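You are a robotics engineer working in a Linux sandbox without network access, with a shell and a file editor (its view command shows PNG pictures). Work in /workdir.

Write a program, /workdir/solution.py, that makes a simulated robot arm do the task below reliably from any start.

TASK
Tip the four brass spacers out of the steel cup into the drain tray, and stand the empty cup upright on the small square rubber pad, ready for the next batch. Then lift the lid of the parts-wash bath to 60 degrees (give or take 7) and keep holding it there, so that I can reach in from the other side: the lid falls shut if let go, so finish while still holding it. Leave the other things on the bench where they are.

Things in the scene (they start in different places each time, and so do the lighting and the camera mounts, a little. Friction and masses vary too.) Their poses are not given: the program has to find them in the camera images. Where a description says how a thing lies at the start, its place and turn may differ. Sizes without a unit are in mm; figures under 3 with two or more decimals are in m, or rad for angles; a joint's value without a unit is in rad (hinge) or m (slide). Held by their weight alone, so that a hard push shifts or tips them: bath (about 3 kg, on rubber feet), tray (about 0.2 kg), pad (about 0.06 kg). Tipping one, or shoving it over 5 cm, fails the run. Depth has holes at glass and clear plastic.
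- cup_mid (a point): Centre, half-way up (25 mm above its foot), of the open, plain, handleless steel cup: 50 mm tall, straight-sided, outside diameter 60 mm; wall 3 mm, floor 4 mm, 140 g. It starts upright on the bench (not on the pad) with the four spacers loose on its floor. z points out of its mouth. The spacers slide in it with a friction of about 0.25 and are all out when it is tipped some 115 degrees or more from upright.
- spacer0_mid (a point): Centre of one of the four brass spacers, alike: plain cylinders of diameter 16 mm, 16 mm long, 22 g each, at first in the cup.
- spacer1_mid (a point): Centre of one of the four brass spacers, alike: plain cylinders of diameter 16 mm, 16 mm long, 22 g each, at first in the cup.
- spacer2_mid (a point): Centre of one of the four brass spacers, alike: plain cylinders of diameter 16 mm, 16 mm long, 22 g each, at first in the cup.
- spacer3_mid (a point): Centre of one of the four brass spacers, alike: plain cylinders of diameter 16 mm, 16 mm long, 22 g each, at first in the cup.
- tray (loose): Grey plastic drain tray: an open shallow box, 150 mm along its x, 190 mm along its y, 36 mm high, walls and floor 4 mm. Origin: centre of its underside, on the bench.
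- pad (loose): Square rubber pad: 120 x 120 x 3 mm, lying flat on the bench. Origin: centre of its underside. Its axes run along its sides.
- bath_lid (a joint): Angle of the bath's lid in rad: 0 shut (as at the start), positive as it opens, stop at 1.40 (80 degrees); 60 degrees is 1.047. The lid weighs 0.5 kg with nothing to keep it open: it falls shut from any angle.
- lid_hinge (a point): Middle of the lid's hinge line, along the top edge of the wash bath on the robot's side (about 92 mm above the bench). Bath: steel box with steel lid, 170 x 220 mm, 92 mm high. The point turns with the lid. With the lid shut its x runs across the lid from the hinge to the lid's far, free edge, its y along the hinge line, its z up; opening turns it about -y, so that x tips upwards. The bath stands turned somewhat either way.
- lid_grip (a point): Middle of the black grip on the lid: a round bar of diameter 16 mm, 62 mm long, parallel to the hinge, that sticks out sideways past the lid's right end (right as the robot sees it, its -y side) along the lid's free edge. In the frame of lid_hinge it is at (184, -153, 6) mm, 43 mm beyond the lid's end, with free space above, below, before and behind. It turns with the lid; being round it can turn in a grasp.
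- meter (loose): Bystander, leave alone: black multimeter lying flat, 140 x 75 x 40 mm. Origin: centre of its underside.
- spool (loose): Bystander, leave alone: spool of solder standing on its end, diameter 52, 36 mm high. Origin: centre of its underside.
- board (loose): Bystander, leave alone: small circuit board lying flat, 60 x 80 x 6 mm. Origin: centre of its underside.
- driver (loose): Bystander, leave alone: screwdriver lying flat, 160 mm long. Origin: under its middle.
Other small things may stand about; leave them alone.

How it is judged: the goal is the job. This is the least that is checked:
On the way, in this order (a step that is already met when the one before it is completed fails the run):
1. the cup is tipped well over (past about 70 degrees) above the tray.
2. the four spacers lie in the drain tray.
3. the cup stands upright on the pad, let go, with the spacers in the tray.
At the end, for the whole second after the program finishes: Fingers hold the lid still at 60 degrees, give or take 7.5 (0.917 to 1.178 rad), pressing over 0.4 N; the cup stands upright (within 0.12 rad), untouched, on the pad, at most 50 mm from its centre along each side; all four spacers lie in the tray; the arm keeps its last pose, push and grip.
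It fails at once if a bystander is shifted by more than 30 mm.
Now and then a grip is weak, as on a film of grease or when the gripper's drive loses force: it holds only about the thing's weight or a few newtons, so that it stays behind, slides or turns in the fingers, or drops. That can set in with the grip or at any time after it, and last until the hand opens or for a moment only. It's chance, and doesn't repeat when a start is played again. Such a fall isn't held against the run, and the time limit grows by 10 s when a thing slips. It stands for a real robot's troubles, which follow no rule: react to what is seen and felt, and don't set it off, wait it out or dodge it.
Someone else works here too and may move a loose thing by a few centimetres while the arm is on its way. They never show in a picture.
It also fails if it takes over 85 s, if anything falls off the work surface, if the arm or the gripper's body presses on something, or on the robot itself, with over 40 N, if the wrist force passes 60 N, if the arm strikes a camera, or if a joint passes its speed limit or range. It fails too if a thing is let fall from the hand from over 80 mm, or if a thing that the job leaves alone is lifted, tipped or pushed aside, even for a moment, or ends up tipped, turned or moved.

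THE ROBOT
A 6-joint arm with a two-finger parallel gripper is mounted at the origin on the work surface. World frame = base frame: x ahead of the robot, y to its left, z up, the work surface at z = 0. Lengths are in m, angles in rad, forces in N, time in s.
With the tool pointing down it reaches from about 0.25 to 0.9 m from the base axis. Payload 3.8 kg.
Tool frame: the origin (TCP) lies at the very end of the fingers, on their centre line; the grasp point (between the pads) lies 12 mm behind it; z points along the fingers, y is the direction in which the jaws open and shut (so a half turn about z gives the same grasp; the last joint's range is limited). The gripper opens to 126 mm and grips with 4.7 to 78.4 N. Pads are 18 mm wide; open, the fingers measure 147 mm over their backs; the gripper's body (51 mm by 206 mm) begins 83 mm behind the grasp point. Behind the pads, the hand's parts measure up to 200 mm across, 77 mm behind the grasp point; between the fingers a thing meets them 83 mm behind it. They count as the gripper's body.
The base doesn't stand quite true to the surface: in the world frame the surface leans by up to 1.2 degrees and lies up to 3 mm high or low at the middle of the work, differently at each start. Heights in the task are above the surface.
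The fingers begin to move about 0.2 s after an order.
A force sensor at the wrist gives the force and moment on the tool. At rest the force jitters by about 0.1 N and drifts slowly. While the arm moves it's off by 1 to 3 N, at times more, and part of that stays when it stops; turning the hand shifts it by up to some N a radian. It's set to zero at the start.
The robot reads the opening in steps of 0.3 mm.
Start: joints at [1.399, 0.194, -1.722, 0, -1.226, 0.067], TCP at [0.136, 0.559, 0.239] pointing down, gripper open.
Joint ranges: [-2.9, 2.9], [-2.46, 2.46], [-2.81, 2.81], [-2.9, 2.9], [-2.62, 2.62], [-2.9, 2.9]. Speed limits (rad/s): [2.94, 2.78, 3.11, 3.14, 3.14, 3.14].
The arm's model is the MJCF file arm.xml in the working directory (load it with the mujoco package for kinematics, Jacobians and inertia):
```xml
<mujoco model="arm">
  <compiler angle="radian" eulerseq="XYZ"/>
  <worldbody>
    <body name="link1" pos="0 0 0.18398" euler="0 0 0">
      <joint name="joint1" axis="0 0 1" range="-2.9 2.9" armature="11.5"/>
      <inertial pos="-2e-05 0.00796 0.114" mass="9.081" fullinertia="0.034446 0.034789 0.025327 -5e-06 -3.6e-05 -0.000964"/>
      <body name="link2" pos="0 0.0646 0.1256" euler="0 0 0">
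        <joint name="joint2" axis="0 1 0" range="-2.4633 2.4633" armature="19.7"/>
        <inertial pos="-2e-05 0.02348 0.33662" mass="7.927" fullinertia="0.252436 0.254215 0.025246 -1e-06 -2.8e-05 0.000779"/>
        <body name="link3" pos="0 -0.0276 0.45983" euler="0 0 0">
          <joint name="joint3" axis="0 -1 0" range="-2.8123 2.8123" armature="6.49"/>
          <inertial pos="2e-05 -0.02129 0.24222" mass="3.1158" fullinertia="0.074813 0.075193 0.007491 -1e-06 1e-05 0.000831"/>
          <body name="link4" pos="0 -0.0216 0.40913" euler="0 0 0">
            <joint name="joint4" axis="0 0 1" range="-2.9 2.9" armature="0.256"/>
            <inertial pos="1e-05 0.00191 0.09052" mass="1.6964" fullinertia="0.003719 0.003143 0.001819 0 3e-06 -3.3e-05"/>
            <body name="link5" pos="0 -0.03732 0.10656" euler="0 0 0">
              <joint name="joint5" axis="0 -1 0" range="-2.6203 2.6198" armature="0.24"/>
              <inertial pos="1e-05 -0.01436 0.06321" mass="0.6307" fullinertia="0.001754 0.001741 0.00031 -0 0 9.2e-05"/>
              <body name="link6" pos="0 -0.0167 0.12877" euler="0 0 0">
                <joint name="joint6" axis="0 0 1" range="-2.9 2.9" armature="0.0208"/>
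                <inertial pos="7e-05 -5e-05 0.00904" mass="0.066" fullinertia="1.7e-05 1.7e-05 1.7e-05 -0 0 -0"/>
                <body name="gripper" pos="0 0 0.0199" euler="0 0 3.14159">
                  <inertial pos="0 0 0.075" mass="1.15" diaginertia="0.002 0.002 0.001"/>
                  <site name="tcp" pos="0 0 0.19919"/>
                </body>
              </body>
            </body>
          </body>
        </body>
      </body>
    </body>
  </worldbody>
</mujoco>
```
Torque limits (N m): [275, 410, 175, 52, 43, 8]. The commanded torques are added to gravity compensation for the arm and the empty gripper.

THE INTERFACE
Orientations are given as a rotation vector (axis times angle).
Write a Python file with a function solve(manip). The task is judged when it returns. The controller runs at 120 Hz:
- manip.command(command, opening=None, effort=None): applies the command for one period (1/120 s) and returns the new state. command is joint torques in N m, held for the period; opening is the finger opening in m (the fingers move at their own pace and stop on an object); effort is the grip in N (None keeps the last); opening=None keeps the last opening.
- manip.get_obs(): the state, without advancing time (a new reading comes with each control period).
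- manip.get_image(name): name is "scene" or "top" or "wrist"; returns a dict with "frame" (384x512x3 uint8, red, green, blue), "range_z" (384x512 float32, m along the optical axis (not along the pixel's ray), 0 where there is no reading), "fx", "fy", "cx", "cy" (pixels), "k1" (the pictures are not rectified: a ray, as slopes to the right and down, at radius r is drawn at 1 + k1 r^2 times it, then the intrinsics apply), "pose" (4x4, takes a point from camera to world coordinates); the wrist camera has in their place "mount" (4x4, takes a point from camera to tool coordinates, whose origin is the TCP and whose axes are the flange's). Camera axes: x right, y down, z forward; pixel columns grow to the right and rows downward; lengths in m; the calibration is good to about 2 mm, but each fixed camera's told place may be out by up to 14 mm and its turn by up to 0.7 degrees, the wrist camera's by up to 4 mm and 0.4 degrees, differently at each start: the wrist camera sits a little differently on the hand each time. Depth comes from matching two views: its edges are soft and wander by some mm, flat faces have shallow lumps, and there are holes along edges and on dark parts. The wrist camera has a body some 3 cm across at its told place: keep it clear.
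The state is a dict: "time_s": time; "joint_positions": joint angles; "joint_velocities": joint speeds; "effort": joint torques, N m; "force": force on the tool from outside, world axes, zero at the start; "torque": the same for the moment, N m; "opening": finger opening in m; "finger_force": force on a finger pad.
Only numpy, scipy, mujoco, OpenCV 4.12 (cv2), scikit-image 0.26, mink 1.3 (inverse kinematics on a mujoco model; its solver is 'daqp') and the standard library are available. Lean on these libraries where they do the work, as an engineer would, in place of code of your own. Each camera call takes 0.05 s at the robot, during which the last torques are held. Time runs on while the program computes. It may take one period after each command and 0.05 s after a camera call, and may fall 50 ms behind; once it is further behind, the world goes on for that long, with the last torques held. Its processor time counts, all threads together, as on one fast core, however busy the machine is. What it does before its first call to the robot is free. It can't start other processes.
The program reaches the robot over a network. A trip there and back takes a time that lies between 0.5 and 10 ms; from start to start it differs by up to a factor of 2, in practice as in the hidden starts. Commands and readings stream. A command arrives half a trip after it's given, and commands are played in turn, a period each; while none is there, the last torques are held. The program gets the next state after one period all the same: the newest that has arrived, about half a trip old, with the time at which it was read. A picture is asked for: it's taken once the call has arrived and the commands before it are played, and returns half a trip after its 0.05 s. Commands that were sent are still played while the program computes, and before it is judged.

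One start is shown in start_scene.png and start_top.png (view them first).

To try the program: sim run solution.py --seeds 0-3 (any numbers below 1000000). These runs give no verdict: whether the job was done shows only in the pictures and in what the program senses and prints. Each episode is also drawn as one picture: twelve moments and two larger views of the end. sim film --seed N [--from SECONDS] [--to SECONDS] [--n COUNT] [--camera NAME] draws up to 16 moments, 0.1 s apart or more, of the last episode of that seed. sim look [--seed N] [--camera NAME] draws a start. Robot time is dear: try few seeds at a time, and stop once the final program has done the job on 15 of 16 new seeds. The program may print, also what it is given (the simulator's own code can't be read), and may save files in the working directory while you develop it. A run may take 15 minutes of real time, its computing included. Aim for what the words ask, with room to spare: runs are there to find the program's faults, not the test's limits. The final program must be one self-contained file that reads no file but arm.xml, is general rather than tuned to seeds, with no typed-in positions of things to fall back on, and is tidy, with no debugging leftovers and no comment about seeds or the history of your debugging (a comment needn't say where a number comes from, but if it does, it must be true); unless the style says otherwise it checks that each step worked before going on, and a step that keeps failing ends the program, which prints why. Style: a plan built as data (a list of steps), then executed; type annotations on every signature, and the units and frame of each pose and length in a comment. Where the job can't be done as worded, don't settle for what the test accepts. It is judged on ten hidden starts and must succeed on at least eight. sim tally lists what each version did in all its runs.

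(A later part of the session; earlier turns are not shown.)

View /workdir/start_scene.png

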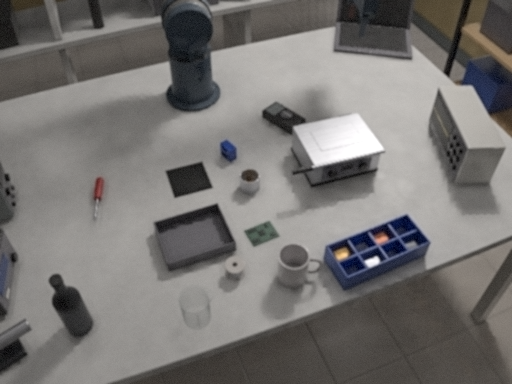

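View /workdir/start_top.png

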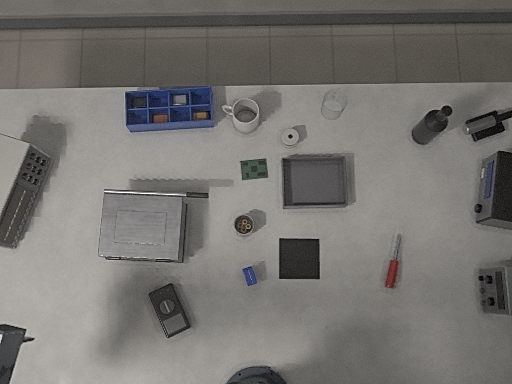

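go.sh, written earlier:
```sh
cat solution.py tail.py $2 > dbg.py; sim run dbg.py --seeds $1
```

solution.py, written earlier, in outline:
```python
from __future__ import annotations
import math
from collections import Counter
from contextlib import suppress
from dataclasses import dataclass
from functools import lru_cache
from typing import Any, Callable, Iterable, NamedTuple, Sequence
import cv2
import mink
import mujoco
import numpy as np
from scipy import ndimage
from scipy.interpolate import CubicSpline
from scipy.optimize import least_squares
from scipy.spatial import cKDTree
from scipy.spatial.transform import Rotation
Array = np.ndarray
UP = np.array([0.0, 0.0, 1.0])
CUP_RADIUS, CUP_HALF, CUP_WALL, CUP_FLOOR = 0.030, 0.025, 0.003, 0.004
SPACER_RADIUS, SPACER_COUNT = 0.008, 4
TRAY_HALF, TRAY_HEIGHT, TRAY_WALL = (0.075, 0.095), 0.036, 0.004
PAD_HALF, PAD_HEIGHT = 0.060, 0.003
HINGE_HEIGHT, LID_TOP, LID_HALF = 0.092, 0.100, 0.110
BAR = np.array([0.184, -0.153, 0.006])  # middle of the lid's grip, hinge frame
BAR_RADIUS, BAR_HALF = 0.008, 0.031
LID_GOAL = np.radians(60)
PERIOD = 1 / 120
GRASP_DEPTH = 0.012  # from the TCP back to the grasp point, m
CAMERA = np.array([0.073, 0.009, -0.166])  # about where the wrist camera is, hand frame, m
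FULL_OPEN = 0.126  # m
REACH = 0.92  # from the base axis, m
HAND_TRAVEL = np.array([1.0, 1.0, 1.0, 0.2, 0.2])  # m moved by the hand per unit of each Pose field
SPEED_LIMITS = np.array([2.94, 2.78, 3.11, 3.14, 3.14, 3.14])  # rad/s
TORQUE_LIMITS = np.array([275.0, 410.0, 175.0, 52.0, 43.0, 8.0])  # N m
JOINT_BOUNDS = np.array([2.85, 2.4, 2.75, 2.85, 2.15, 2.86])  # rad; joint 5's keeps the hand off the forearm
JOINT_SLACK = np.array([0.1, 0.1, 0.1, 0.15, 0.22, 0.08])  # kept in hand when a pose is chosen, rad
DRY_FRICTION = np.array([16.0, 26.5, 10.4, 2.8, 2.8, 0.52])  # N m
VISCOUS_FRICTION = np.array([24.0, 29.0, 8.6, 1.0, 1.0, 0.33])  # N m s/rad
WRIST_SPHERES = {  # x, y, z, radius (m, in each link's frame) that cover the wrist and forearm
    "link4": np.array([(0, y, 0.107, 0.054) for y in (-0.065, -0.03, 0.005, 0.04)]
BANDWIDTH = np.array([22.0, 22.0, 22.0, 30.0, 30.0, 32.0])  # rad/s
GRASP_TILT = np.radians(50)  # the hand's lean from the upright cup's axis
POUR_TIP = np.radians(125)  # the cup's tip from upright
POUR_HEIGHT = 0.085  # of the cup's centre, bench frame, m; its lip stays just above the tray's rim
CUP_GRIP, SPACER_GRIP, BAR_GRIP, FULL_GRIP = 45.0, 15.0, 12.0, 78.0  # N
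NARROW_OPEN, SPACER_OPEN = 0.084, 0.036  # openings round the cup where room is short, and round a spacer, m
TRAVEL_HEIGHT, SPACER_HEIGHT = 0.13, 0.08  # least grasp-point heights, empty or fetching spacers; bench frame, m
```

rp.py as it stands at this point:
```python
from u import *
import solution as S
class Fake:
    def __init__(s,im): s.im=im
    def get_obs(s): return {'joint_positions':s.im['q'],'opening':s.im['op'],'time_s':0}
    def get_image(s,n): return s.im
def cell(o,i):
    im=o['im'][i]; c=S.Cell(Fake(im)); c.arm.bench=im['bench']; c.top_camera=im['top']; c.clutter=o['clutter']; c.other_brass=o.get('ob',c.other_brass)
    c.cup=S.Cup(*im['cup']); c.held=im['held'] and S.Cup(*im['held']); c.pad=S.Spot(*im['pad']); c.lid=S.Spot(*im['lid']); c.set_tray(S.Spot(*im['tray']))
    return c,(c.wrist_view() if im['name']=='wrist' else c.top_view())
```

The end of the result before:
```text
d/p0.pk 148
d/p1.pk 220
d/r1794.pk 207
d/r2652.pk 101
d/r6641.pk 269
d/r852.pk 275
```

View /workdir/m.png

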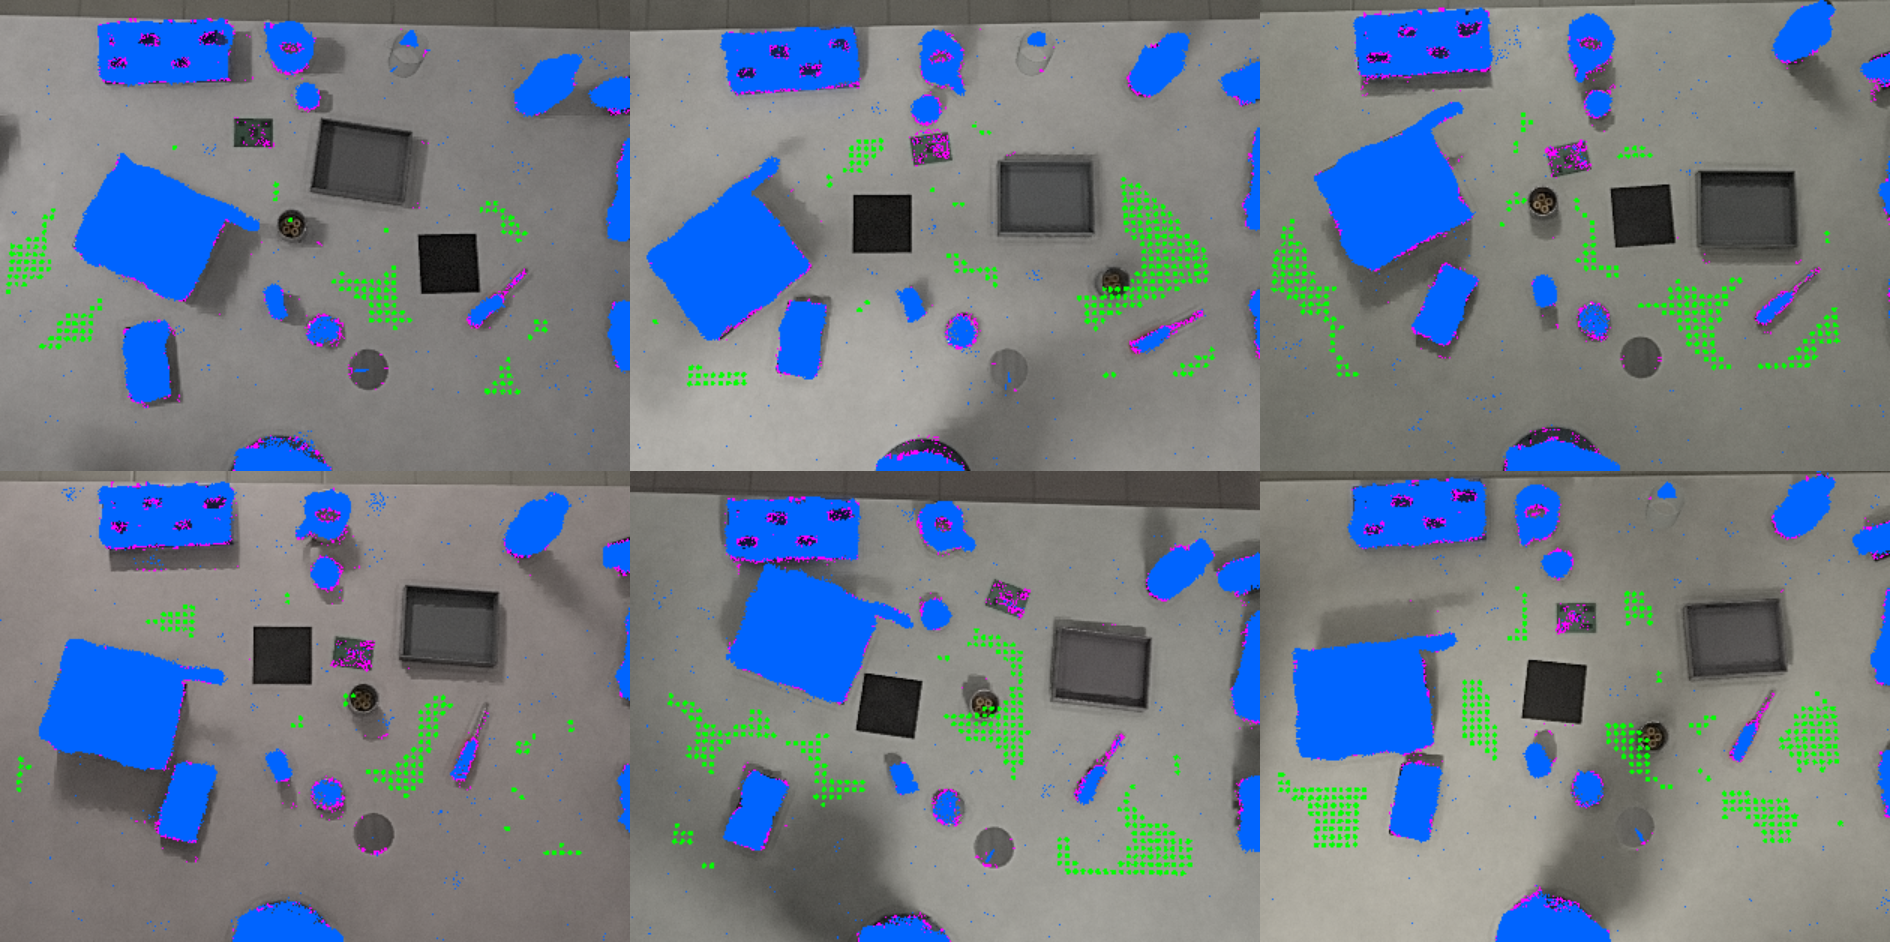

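```bash
cd /workdir; grep -n "grid_where\|unmarked\|plain" solution.py; awk 'length>120' solution.py; python -c "import solution"; wc -l solution.py; cat go.sh; cat solution.py | sed -n 1,700p
```

```bash
cd /workdir; sed -n 700,1400p solution.py
```

```text
1364 solution.py
cat solution.py tail.py $2 > dbg.py; sim run dbg.py --seeds $1
"""Pour the spacers into the tray, stand the cup on the pad, and hold the bath's lid open.

Lengths are in m, angles in rad, forces in N, times in s. Frames:
  world  the robot's base frame.
  bench  the world frame tipped and shifted so that the work surface is z = 0.
  hand   the tool's axes, with the origin at the grasp point between the pads.
  lid    the shut lid's axes, with the origin on the bench half-way from the hinge to the bar's axis.
Poses, places and points are in the bench frame wherever no other frame is named.
"""
from __future__ import annotations

import math
from collections import Counter
from contextlib import suppress
from dataclasses import dataclass
from functools import lru_cache
from typing import Any, Callable, Iterable, NamedTuple, Sequence

import cv2
import mink
import mujoco
import numpy as np
from scipy import ndimage
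from scipy.interpolate import CubicSpline
from scipy.optimize import least_squares
from scipy.spatial import cKDTree
from scipy.spatial.transform import Rotation

Array = np.ndarray
UP = np.array([0.0, 0.0, 1.0])

# The things (m, each in its own frame).
CUP_RADIUS, CUP_HALF, CUP_WALL, CUP_FLOOR = 0.030, 0.025, 0.003, 0.004
SPACER_RADIUS, SPACER_COUNT = 0.008, 4
TRAY_HALF, TRAY_HEIGHT, TRAY_WALL = (0.075, 0.095), 0.036, 0.004
PAD_HALF, PAD_HEIGHT = 0.060, 0.003
HINGE_HEIGHT, LID_TOP, LID_HALF = 0.092, 0.100, 0.110
BAR = np.array([0.184, -0.153, 0.006])  # middle of the lid's grip, hinge frame
BAR_RADIUS, BAR_HALF = 0.008, 0.031
LID_GOAL = np.radians(60)

# The robot.
PERIOD = 1 / 120
GRASP_DEPTH = 0.012  # from the TCP back to the grasp point, m
CAMERA = np.array([0.073, 0.009, -0.166])  # about where the wrist camera is, hand frame, m
FULL_OPEN = 0.126  # m
REACH = 0.92  # from the base axis, m
HAND_TRAVEL = np.array([1.0, 1.0, 1.0, 0.2, 0.2])  # m moved by the hand per unit of each Pose field
SPEED_LIMITS = np.array([2.94, 2.78, 3.11, 3.14, 3.14, 3.14])  # rad/s
TORQUE_LIMITS = np.array([275.0, 410.0, 175.0, 52.0, 43.0, 8.0])  # N m
JOINT_BOUNDS = np.array([2.85, 2.4, 2.75, 2.85, 2.15, 2.86])  # rad; joint 5's keeps the hand off the forearm
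JOINT_SLACK = np.array([0.1, 0.1, 0.1, 0.15, 0.22, 0.08])  # kept in hand when a pose is chosen, rad
DRY_FRICTION = np.array([16.0, 26.5, 10.4, 2.8, 2.8, 0.52])  # N m
VISCOUS_FRICTION = np.array([24.0, 29.0, 8.6, 1.0, 1.0, 0.33])  # N m s/rad
WRIST_SPHERES = {  # x, y, z, radius (m, in each link's frame) that cover the wrist and forearm
    "link4": np.array([(0, y, 0.107, 0.054) for y in (-0.065, -0.03, 0.005, 0.04)]
                      + [(0, 0, z, 0.05) for z in (0.05, 0.0, -0.05, -0.1)]),
    "link5": np.array([(0, -0.017, z, 0.045) for z in (0.06, 0.11)]),
}
BANDWIDTH = np.array([22.0, 22.0, 22.0, 30.0, 30.0, 32.0])  # rad/s

# The way the job is done.
GRASP_TILT = np.radians(50)  # the hand's lean from the upright cup's axis
POUR_TIP = np.radians(125)  # the cup's tip from upright
POUR_HEIGHT = 0.085  # of the cup's centre, bench frame, m; its lip stays just above the tray's rim
CUP_GRIP, SPACER_GRIP, BAR_GRIP, FULL_GRIP = 45.0, 15.0, 12.0, 78.0  # N
NARROW_OPEN, SPACER_OPEN = 0.084, 0.036  # openings round the cup where room is short, and round a spacer, m
TRAVEL_HEIGHT, SPACER_HEIGHT = 0.13, 0.08  # least grasp-point heights, empty or fetching spacers; bench frame, m
MARGIN, AMPLE = 0.012, 0.03  # least and ample gaps between the arm and other things, m
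TURNS = np.radians(np.arange(-135, 136, 15))  # hand yaws tried, from the arm's own heading


class Setback(Exception):
    """A step did not work; the message says why."""


# ---------------------------------------------------------------- geometry

class Pose(NamedTuple):
    """A pose of the hand with its jaw axis level, bench frame."""
    x: float  # grasp point, m
    y: float
    z: float
    yaw: float  # heading of the camera's side of the hand, rad
    tilt: float  # lean of the hand towards that heading, rad; 0 points straight down

    def matrix(self) -> Array:
        """4x4, hand frame to bench frame."""
        turn = Rotation.from_euler("ZYX", [self.yaw, self.tilt, np.pi]).as_matrix()
        return rigid(turn, self[:3])

    def raised(self, rise: float) -> Pose:
        """The same pose, higher by rise (m)."""
        return self._replace(z=self.z + rise)

    def shifted(self, shift: Array) -> Pose:
        """The same pose, moved by shift (m, bench frame)."""
        return Pose(*(self[:3] + shift), *self[3:])

    def backed_off(self) -> Pose:
        """Drawn back the way the hand leans, by a little more than the cup's width, and only just raised."""
        return self.raised(0.02).shifted(0.075 * np.sign(self.tilt) * heading(self.yaw))


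class Spot(NamedTuple):
    """Where a thing stands on the bench, bench frame."""
    x: float  # m
    y: float
    yaw: float  # rad

    def matrix(self) -> Array:
        """4x4, the thing's frame (origin on the surface) to bench frame."""
        return rigid(Rotation.from_euler("z", self.yaw).as_matrix(), (self.x, self.y, 0.0))

    def local(self, points: Array) -> Array:
        """Bench-frame points in the thing's frame, m."""
        return apply(np.linalg.inv(self.matrix()), points)


class Cup(NamedTuple):
    """The cup's pose, in the bench frame unless said otherwise."""
    centre: Array  # m
    axis: Array  # unit vector out of its mouth

    def moved(self, transform: Array) -> Cup:
        """The same cup in the frame that transform (4x4, m) leads to."""
        return Cup(apply(transform, self.centre), transform[:3, :3] @ self.axis)

    def lean(self) -> float:
        """Angle from upright, rad."""
        return float(np.arccos(np.clip(self.axis[2], -1, 1)))

    def lean_towards(self, yaw: float) -> float:
        """Signed angle from upright (rad) in the vertical plane with heading yaw."""
        return float(np.arctan2(self.axis @ heading(yaw), self.axis[2]))

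    def extent(self) -> float:
        """How far it reaches below its centre, m."""
        return CUP_HALF * abs(self.axis[2]) + CUP_RADIUS * float(np.hypot(*self.axis[:2]))

    def profile(self, points: Array) -> tuple[Array, Array]:
        """Distance of points from the axis, and along it from the centre, m."""
        offset = points - self.centre
        along = offset @ self.axis
        return np.linalg.norm(offset - along[..., None] * self.axis, axis=-1), along

    def holds(self, points: Array, slack: float) -> Array:
        """Which points lie within the cup's outline grown by slack (m)."""
        radial, along = self.profile(points)
        return (radial < CUP_RADIUS + slack) & (np.abs(along) < CUP_HALF + slack)


class Option(NamedTuple):
    """One way of doing something with the hand."""
    stops: Sequence[Pose]
    opening: float  # of the fingers, m
    cost: float  # as the gap to other things that one would give up to avoid it, m


def rigid(rotation: Array, origin: Sequence[float]) -> Array:
    """4x4 transform from a rotation matrix and an origin (m)."""
    transform = np.eye(4)
    transform[:3, :3], transform[:3, 3] = rotation, origin
    return transform


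def apply(transform: Array, points: Array) -> Array:
    """Points (m) in the frame that transform leads to."""
    return points @ transform[:3, :3].T + transform[:3, 3]


def heading(angle: float) -> Array:
    """The level unit vector at angle (rad) from x."""
    return np.array([np.cos(angle), np.sin(angle), 0.0])


def azimuth(point: Sequence[float]) -> float:
    """The angle (rad) of a point or direction from x, seen from above."""
    return float(np.arctan2(point[1], point[0]))


def unwrap(yaw: float, point: Sequence[float]) -> float:
    """The same yaw, within half a turn of the arm's heading when it is at point."""
    return azimuth(point) + (yaw - azimuth(point) + np.pi) % (2 * np.pi) - np.pi


def between(start: Pose, end: Pose, step: float = 0.025) -> list[Pose]:
    """Poses on the straight way from start to end, about step (m of hand travel) apart."""
    length = np.linalg.norm((np.array(end) - start) * HAND_TRAVEL)
    return [Pose(*row) for row in np.linspace(start, end, 3 + int(length / step))]


def through(stops: Sequence[Pose], step: float) -> list[Pose]:
    """Poses about step (m) apart on straight ways from stop to stop."""
    return [stops[0]] + [pose for a, b in zip(stops, stops[1:]) for pose in between(a, b, step)[1:]]


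def approaches(goal: Pose, rise: float, opening: float, cost: float) -> list[Option]:
    """(hover, goal) options: straight down from rise (m) above, or in from the side under an overhang."""
    return [Option([goal.raised(rise), goal], opening, cost), Option([goal.backed_off(), goal], opening, cost + 0.012)]


def box_distance(u: Array, v: Array, half: Sequence[float]) -> Array:
    """How far (m) points lie outside a centred rectangle; negative inside."""
    return np.maximum(np.abs(u) - half[0], np.abs(v) - half[1])


@lru_cache
def hand_spheres(opening: float) -> Array:
    """Rows of x, y, z, radius (hand frame, m) that cover fingers, body and camera."""
    fingers = [(x, side * (opening / 2 + out), z, radius) for side in (-1, 1)
               for x, out, z, radius in [(-0.004, 0.005, 0.007, 0.006), (0.004, 0.005, 0.007, 0.006),
                                         (0, 0.004, -0.008, 0.009), (0, 0.006, -0.024, 0.011),
                                         (0, 0.012, -0.045, 0.016), (0, 0.018, -0.066, 0.019)]]
    body = [(x, y, z, 0.010) for x in (-0.018, 0.018) for y in np.linspace(-0.096, 0.096, 9)
            for z in (-0.088, -0.120, -0.152)]
    back = [(0, y, -0.178, 0.026) for y in np.linspace(-0.08, 0.08, 5)]
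    return np.array(fingers + body + back + [(*CAMERA, 0.024), (0.04, 0, -0.175, 0.024)])


# ---------------------------------------------------------------- the arm

class Arm:
    """Torque control, inverse kinematics and the gripper."""

    def __init__(self, manip: Any) -> None:
        self.manip = manip
        self.model = mujoco.MjModel.from_xml_path("arm.xml")
        self.model.opt.gravity[:] = 0.0  # the robot compensates for gravity itself
        self.data = mujoco.MjData(self.model)
        self.solver = mink.Configuration(self.model)
        self.task = mink.FrameTask("tcp", "site", position_cost=1.0, orientation_cost=0.3, lm_damping=0.01)
        self.bench = np.eye(4)  # bench frame to world frame
        self.opening, self.effort = FULL_OPEN, CUP_GRIP  # as ordered; m, N
        self.integral = np.zeros(6)  # rad s
        self.free_force: Array | None = None  # wrist force (N) just before a fixed thing was gripped
        self.given = np.zeros(3)  # how far the hand has yielded to that thing, world frame, m
        self.state = manip.get_obs()
        self.joints = np.array(self.state["joint_positions"])  # as ordered, rad
        hand = self.hand()
        self.pose = Pose(*hand[:3, 3], azimuth(hand[:3, 0]), 0.0)  # as ordered

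    def hand(self) -> Array:
        """4x4, hand frame to bench frame, as measured."""
        self.data.qpos[:] = self.state["joint_positions"]
        mujoco.mj_kinematics(self.model, self.data)
        rotation = self.data.site_xmat[0].reshape(3, 3)
        return np.linalg.inv(self.bench) @ rigid(rotation, self.data.site_xpos[0] - GRASP_DEPTH * rotation[:, 2])

    def inverse(self, pose: Pose, seed: Array) -> Array | None:
        """Joint angles (rad) for pose near seed, or None if it is out of reach."""
        tcp = self.bench @ pose.matrix() @ rigid(np.eye(3), GRASP_DEPTH * UP)
        self.task.set_target(mink.SE3.from_matrix(tcp))
        self.solver.update(seed)
        for _ in range(15):
            step = mink.solve_ik(self.solver, [self.task], 1.0, "daqp", damping=1e-7, limits=[])
            self.solver.integrate_inplace(step, 1.0)
            if np.abs(step).max() < 5e-3:
                joints = self.solver.q.copy()
                return joints if np.all(np.abs(joints) < JOINT_BOUNDS) else None
        return None

    def joint_path(self, poses: Sequence[Pose], seed: Array) -> Array | None:
        """Joint angles (rad) along close poses, or None if out of reach or through a singularity."""
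        path = []
        for pose in poses:
            joints = self.inverse(pose, seed)
            if joints is None or (path and np.abs(joints - seed).max() > 0.9):
                return None
            path.append(seed := joints)
        return np.array(path)

    def wrist_spheres(self, joints: Array) -> Array:
        """Rows of x, y, z, radius (bench frame, m) that cover the wrist at these joint angles."""
        self.data.qpos[:] = joints
        mujoco.mj_kinematics(self.model, self.data)
        rows = []
        for name, spheres in WRIST_SPHERES.items():
            link = self.data.body(name)
            frame = np.linalg.inv(self.bench) @ rigid(link.xmat.reshape(3, 3), link.xpos)
            rows.append(np.c_[apply(frame, spheres[:, :3]), spheres[:, 3]])
        return np.vstack(rows)

    def give_way(self) -> tuple[Array, Array]:
        """Joint offsets (rad) and speeds (rad/s) by which the hand yields while it grips a fixed thing."""
        if self.free_force is None:
            return np.zeros(6), np.zeros(6)
        push = self.state["force"] - self.free_force
        rate = 7e-4 * (push - np.clip(push, -3.0, 3.0))
        self.given = np.clip(self.given + rate * PERIOD, -0.02, 0.02)
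        jacobian = np.zeros((6, 6))
        mujoco.mj_jacSite(self.model, self.data, jacobian[:3], jacobian[3:], 0)
        per_metre = np.linalg.inv(jacobian)[:, :3]
        return per_metre @ self.given, per_metre @ rate

    def tick(self, joints: Array, speed: Array, acceleration: Array) -> None:
        """One period of computed-torque control, with the joints' friction fed forward."""
        data = self.data
        offset, drift = self.give_way()
        speed = speed + drift
        data.qpos[:], data.qvel[:] = self.state["joint_positions"], speed
        error = joints + offset - data.qpos
        self.integral = np.clip(self.integral + error * PERIOD, -2e-3, 2e-3)
        data.qacc[:] = (acceleration + BANDWIDTH ** 2 * (error + 4.0 * self.integral)
                        + 1.4 * BANDWIDTH * (speed - self.state["joint_velocities"]))
        mujoco.mj_inverse(self.model, data)
        torque = (data.qfrc_inverse + VISCOUS_FRICTION * speed
                  + 0.9 * DRY_FRICTION * np.tanh((speed + 2.0 * error) / 0.01))
        self.joints = joints
        self.state = self.manip.command(np.clip(torque, -0.8 * TORQUE_LIMITS, 0.8 * TORQUE_LIMITS),
                                        self.opening, self.effort)

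    def dwell(self, duration: float) -> Array:
        """Stand still for duration (s); returns the mean wrist force of the later half (world axes, N)."""
        forces = []
        for _ in range(round(duration / PERIOD)):
            self.tick(self.joints, np.zeros(6), np.zeros(6))
            forces.append(self.state["force"])
< truncated lines 321-422 >
...e - 0.58 * (red - blue)) < 0.23 * (red - blue))

    def from_above(self) -> Array:
        """Which points are seen from within about 35 degrees of the vertical."""
        sight = self.eye - self.points
        return np.hypot(*sight[:, :2].T) < 0.7 * sight[:, 2]

    def onto_level(self, height: float) -> Array:
        """Where each pixel's ray meets the level at height (m), bench frame."""
        rays = self.points - self.eye
        return self.eye + rays * ((height - self.eye[2]) / rays[:, 2:])


@lru_cache
def pixel_rays(shape: tuple[int, int], fx: float, fy: float, cx: float, cy: float, k1: float) -> Array:
    """The ray (camera frame, z = 1) of every pixel."""
    pixels = np.indices(shape, dtype=np.float32)[::-1].reshape(2, -1).T
    lens = np.array([[fx, 0, cx], [0, fy, cy], [0, 0, 1]])
    slopes = cv2.undistortPoints(pixels[:, None].copy(), lens, np.array([k1, 0, 0, 0]))[:, 0]
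    return np.c_[slopes, np.ones(len(slopes))]


def make_view(image: dict[str, Any], camera: Array, nearest: float) -> View:
    """Unproject a picture (camera: camera frame to bench frame), less what is within nearest (m)."""
    depth = image["range_z"]
    source = ndimage.distance_transform_edt(depth == 0, return_distances=False, return_indices=True)
    filled = depth[tuple(source)]
    keep = cv2.erode((filled > nearest).astype(np.uint8), np.ones((11, 11))).ravel() > 0
    rays = pixel_rays(depth.shape, *(image[key] for key in ("fx", "fy", "cx", "cy", "k1")))
    points = apply(camera, rays * filled.reshape(-1, 1))
    colours = cv2.GaussianBlur(image["frame"].astype(np.float32), (3, 3), 0).reshape(-1, 3)
    bare = colours[::7][np.abs(points[::7, 2]) < 0.025]
    colours /= np.percentile(bare if len(bare) > 100 else colours[::7], 70, axis=0)
    slope = np.hypot(*np.gradient(cv2.GaussianBlur(filled, (5, 5), 0))) * image["fx"] / filled
    hole = depth.ravel() == 0
    by_tall = cv2.dilate((points[:, 2] > 0.065).astype(np.uint8).reshape(depth.shape), np.ones((9, 9))).ravel() > 0
    return View(points, colours, hole, ~hole & (slope.ravel() < 3.0), by_tall, camera[:3, 3]).select(keep)


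def fit_surface(points: Array) -> Array:
    """4x4 that takes a frame lying in the work surface to the frame of the points."""
    points = points[(np.abs(points[:, 2]) < 0.05) & (np.hypot(points[:, 0], points[:, 1]) < REACH)][::9]
    terms = np.c_[points[:, :2], np.ones(len(points))]
    plane = np.array([0.0, 0.0, np.median(points[:, 2])])
    for tolerance in (0.02, 0.01, 0.006, 0.004, 0.003):
        flat = np.abs(points[:, 2] - terms @ plane) < tolerance
        plane = np.linalg.lstsq(terms[flat], points[flat, 2], rcond=None)[0]
    return rigid(Rotation.from_rotvec([plane[1], -plane[0], 0]).as_matrix(), plane[2] * UP)


@dataclass(frozen=True)
class Outline:
    """How a thing looks from above."""
    name: str
    radius: float  # of the square about its origin that holds the template, m
    evidence: Callable[[View], Array]  # per point: 1 like the thing, -1 unlike it, 0 no telling
    template: Callable[[Array, Array], tuple[Array, Array]]  # (x, y) in its frame -> on it, beside it
    turn: float  # its yaw is sought within plus or minus this, rad
    least: float  # the lowest match score that is believed


def tray_evidence(view: View) -> Array:
    """High enough to be the tray's rim."""
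    telling = ~view.by_tall & (view.points[:, 2] < 0.05) & (view.solid | view.from_above())
    return np.where(telling, np.clip((view.points[:, 2] - 0.013) / 0.007, -1, 1), 0.0)


def tray_template(x: Array, y: Array) -> tuple[Array, Array]:
    """The rim, and a band on either side of it (tray frame, m)."""
    off_rim = np.abs(box_distance(x, y, TRAY_HALF) + TRAY_WALL / 2)
    return off_rim < 0.004, (off_rim > 0.012) & (off_rim < 0.022)


def pad_evidence(view: View) -> Array:
    """Flat and dark."""
    dark = np.clip((0.52 - view.colours.mean(axis=1)) / 0.1, -1, 1)
    return np.where(~view.by_tall & (view.points[:, 2] < 0.012), dark, 0.0)


def pad_template(x: Array, y: Array) -> tuple[Array, Array]:
    """The square, and a band round it (pad frame, m)."""
    outside = box_distance(x, y, (PAD_HALF, PAD_HALF))
    return outside < 0, (outside > 0) & (outside < 0.018)


def lid_evidence(view: View) -> Array:
    """At the height of the shut lid."""
    return np.where(np.abs(view.points[:, 2] - LID_TOP) < 0.016, 1.0, -1.0)


def lid_template(x: Array, y: Array) -> tuple[Array, Array]:
    """The edge of the shut lid with its bar, and a band round it (lid frame, m)."""
    lid = box_distance(x - 0.002, y, (0.096, LID_HALF))
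    bar = box_distance(x - BAR[0] / 2, y - BAR[1] - 0.01, (BAR_RADIUS, BAR_HALF + 0.01))
    outside = np.minimum(lid, bar)
    return (outside < 0) & (outside > -0.025), (outside > 0) & (outside < 0.02)


TRAY = Outline("tray", 0.16, tray_evidence, tray_template, np.pi / 2, 0.26)
PAD = Outline("pad", 0.115, pad_evidence, pad_template, np.pi / 4, 0.45)
LID = Outline("bath", 0.24, lid_evidence, lid_template, np.pi / 3, 0.5)


def raster(points: Array, values: Array, corner: Array, cells: int, cell: float) -> Array:
    """Mean of values on a square grid [x, y] from corner (bench frame, m); 0 where nothing is seen."""
    index = np.rint((points[:, :2] - corner) / cell).astype(int)
    inside = np.all((index >= 0) & (index < cells), axis=1)
    flat = index[inside] @ [cells, 1]
    total, count = (cv2.GaussianBlur(np.bincount(flat, weights, cells ** 2).reshape(cells, cells)
                                     .astype(np.float32), (3, 3), 0.6) for weights in (values[inside], None))
    return total / np.maximum(count, 0.05)


def match(view: View, outline: Outline, around: Spot, shift: float, turn: float, cell: float) -> tuple[Spot, float]:
    """The best fit of an outline within shift (m) and turn (rad) of a spot, and its score (at most 1)."""
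    half, slack = round(outline.radius / cell), round(shift / cell)
    corner = np.array(around[:2]) - (half + slack) * cell
    evidence = outline.evidence(view)
    seen = raster(view.points[evidence != 0], evidence[evidence != 0], corner, 2 * (half + slack) + 1, cell)
    x, y = np.mgrid[-half:half + 1, -half:half + 1] * cell
    best = (around, -1.0)
    for yaw in around.yaw + np.linspace(-turn, turn, 1 + 2 * round(turn * outline.radius / (3 * cell))):
        on, beside = outline.template(x * np.cos(yaw) + y * np.sin(yaw), y * np.cos(yaw) - x * np.sin(yaw))
        kernel = (on / on.sum() - beside / beside.sum()).astype(np.float32) / 2
        _, score, _, (column, row) = cv2.minMaxLoc(cv2.matchTemplate(seen, kernel, cv2.TM_CCORR))
        if score > best[1]:
            best = (Spot(*(corner + (np.array([row, column]) + half) * cell), yaw), score)
    return best


def find(view: View, outline: Outline, around: Spot | None, shift: float) -> tuple[Spot, float]:
    """The best place for a thing within shift (m) of a spot, or anywhere within reach, and its score."""
    if around is None:
        spot, _ = match(view, outline, Spot(0.0, 0.0, 0.0), REACH - 0.1, outline.turn, 0.006)
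    else:
        spot, _ = match(view.near(around, outline.radius + shift), outline, around, shift, 0.25, 0.004)
    return match(view.near(spot, outline.radius + 0.01), outline, spot, 0.01, 0.08, 0.002)


def require(view: View, outline: Outline, around: Spot | None = None) -> Spot:
    """Find a thing that must be in the view."""
    spot, score = find(view, outline, around, 0.1)
    if score < outline.least:
        raise Setback(f"the {outline.name} is not to be seen")
    return spot


def find_full_cup(view: View) -> Array:
    """The centre (bench frame, m) of the cup seen from above: a patch of brass with open bench round it."""
    cell, corner = 0.004, np.array([-REACH, -REACH])
    radius = np.hypot(*np.mgrid[-14:15, -14:15]) * cell

    def share(condition: Array, region: Array) -> Array:
        grid = raster(view.points, condition.astype(float), corner, round(2 * REACH / cell), cell)
        return cv2.filter2D(grid, -1, region / region.sum())

    brass = share(view.brass(), radius < 0.022)
    open_bench = share(view.points[:, 2] < 0.01, np.abs(radius - CUP_RADIUS - 0.018) < 0.006)
    _, score, _, (column, row) = cv2.minMaxLoc(np.sqrt(np.maximum(brass, 0)) * open_bench ** 3)
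    if score < 0.3:
        raise Setback("the cup is not to be seen")
    return np.r_[corner + np.array([row, column]) * cell, CUP_HALF]


def cup_misfit(cup: Cup, points: Array, eye: Array) -> Array:
    """Distance (m) from each point to the nearest face of the cup, plus a penalty if that face is hidden."""
    radial, along = cup.profile(points)
    sight = eye - points
    rise = sight @ cup.axis
    past_end, past_wall = np.maximum(np.abs(along) - CUP_HALF, 0), np.maximum(radial - CUP_RADIUS, 0)
    facing = np.einsum("ij,ij->i", points - cup.centre - along[:, None] * cup.axis, sight) > 0
    at_mouth = points + sight * ((CUP_HALF - along) / np.maximum(rise, 1e-6))[:, None]
    seen_inside = (rise > 0) & (cup.profile(at_mouth)[0] < CUP_RADIUS + 0.002)
    faces = [(np.hypot(radial - CUP_RADIUS, past_end), facing),
             (np.hypot(radial - CUP_RADIUS + CUP_WALL, past_end), seen_inside),
             (np.hypot(along + CUP_HALF - CUP_FLOOR, past_wall), seen_inside),
             (np.hypot(along + CUP_HALF, past_wall), rise < 0)]
    return np.min([distance + 0.006 * ~visible for distance, visible in faces], axis=0)


def fit_cup(view: View, guesses: Iterable[Cup]) -> tuple[Cup, float]:
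    """The cup near one of the guesses that best fits the view's points, and the share of those near that lie on it."""
    points = view.points[::1 + len(view.points) // 400]
    if len(points) < 100:
        raise Setback("the cup is not to be seen")

    def varied(guess: Cup, change: Array) -> Cup:
        axis = guess.axis + np.cross(change[3:], guess.axis)
        return Cup(guess.centre + change[:3], axis / np.linalg.norm(axis))

    def misfit(change: Array, guess: Cup) -> Array:
        return np.r_[cup_misfit(varied(guess, change), points, view.eye), 0.002 * change[3:]]

    fits = [(least_squares(misfit, np.zeros(6), args=(guess,), loss="cauchy", f_scale=0.002,
                           x_scale=[0.01] * 3 + [0.3] * 3, max_nfev=20, ftol=1e-3), guess) for guess in guesses]
    best, guess = min(fits, key=lambda fit: fit[0].cost)
    cup, on_cup = varied(guess, best.x), best.fun[:len(points)] < 0.004
    if on_cup.sum() > 50:
        foot, rim = np.percentile(cup.profile(points[on_cup])[1], [1, 99])
        if rim - foot > 1.6 * CUP_HALF:  # a wall seen end to end fixes the centre along the axis
            cup = Cup(cup.centre + cup.axis * (foot + rim) / 2, cup.axis)
    return cup, float(on_cup.sum() / max(cup.holds(points, 0.008).sum(), 0.6 * len(points)))


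def cup_guesses(points: Array) -> list[Cup]:
    """Standing, upturned and lying cups that fill the place of these points (bench frame, m)."""
    low, high = np.percentile(points, [2, 98], axis=0)
    axes = [UP, -UP] + [heading(yaw) for yaw in np.arange(8) * np.pi / 4]
    return [Cup(np.r_[(low + high)[:2] / 2, high[2] - Cup(low, axis).extent()], axis) for axis in axes]


def largest_clump(view: View) -> View:
    """The biggest group of points that hang together, seen from above."""
    if not len(view.points):
        return view
    index = tuple(((view.points[:, :2] - view.points[:, :2].min(axis=0)) / 0.005).astype(int).T)
    filled = np.zeros(np.max(index, axis=1) + 1, bool)
    filled[index] = True
    labels = ndimage.label(ndimage.binary_dilation(filled, iterations=2))[0][index]
    return view.select(labels == np.bincount(labels).argmax())


def find_spacers(view: View, around: Sequence[float], radius: float) -> Array:
    """Centres (N x 3, bench frame, m) of the spacers within radius (m) of a place that are seen from above."""
    view = view.near(around, radius)
    view = view.select((view.points[:, 2] < 0.035) & view.from_above())
    cell, level = 0.002, SPACER_RADIUS + TRAY_WALL
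    corner = np.array(around[:2]) - radius
    brass = raster(view.onto_level(level), view.brass().astype(float), corner, round(2 * radius / cell), cell)
    disc = cv2.getStructuringElement(cv2.MORPH_ELLIPSE, (9, 9)).astype(np.float32)
    centres = []
    while len(centres) < 30:
        _, fill, _, (column, row) = cv2.minMaxLoc(cv2.filter2D(brass, -1, disc / disc.sum()))
        if fill < 0.35:
            break
        centres.append([*(corner + np.array([row, column]) * cell), level])
        cv2.circle(brass, (column, row), 6, 0.0, -1)
    return np.array(centres).reshape(-1, 3)


def marked(frame: Array) -> Array:
    """Per pixel, whether it stands out from its surroundings; thin things show in this but hardly in depth."""
    grey = cv2.GaussianBlur(frame.mean(axis=2), (3, 3), 0)
    around = cv2.medianBlur(grey.astype(np.uint8), 11)
    return (np.abs(grey - around) > 0.06 * around + 1).ravel()


def bare_places(taken: Array) -> Array:
    """Places (z = 0, bench frame, m) within easy reach with room for the cup beside the taken points."""
    x, y = np.mgrid[0.2:0.72:0.015, -0.55:0.55:0.015].reshape(2, -1)
    room = cKDTree(taken[:, :2]).query(np.c_[x, y])[0] > CUP_RADIUS + 0.025
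    return np.c_[x, y, np.zeros_like(x)][room & (np.abs(np.hypot(x, y) - 0.54) < 0.18)]


def obstacle_points(view: View) -> Array:
    """Points (bench frame, m) that fill what stands on the bench; clear things are taken to be tall."""
    see_through = (view.hole & (view.colours.mean(axis=1) > 0.5)).astype(float)
    grid = cv2.blur(raster(view.points, see_through, np.array([-1.0, -1.0]), 334, 0.006), (3, 3))
    clear = np.argwhere(grid > 0.75) * 0.006 - 1.0
    tops = np.vstack([view.points[view.points[:, 2] > 0.012], np.c_[clear, np.full(len(clear), 0.11)]])
    columns = np.vstack([tops - drop * UP for drop in np.arange(0, 0.3, 0.02)])
    cells = np.rint(columns[columns[:, 2] > 0.01] / 0.006).astype(int)
    return cells[np.unique(cells @ [1 << 20, 1 << 10, 1], return_index=True)[1]] * 0.006


def with_overhang(points: Array, lid: Spot) -> Array:
    """Obstacle points (bench frame, m) with the lid's bar as it is: clear of the bench."""
    x, y, _ = lid.local(points).T
    at_bar = box_distance(x - BAR[0] / 2, y - BAR[1] + 0.004, (BAR_RADIUS, BAR_HALF - 0.004)) < 0.012
    bar = [(BAR[0] / 2 + BAR_RADIUS * np.cos(angle), BAR[1] + along, HINGE_HEIGHT + BAR[2] + BAR_RADIUS * np.sin(angle))
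           for angle in np.arange(8) * np.pi / 4 for along in np.linspace(-BAR_HALF, BAR_HALF + 0.012, 15)]
    return np.vstack([points[~at_bar], apply(lid.matrix(), np.array(bar))])


def in_tray(tray: Spot, points: Array, slack: float = 0.0) -> Array:
    """Which points (bench frame, m) lie over the tray grown by slack (m)."""
    return box_distance(*tray.local(points)[:, :2].T, TRAY_HALF) < slack


def on_pad(pad: Spot, points: Array, slack: float = 0.0) -> Array:
    """Which points (bench frame, m) lie over the pad grown by slack (m)."""
```

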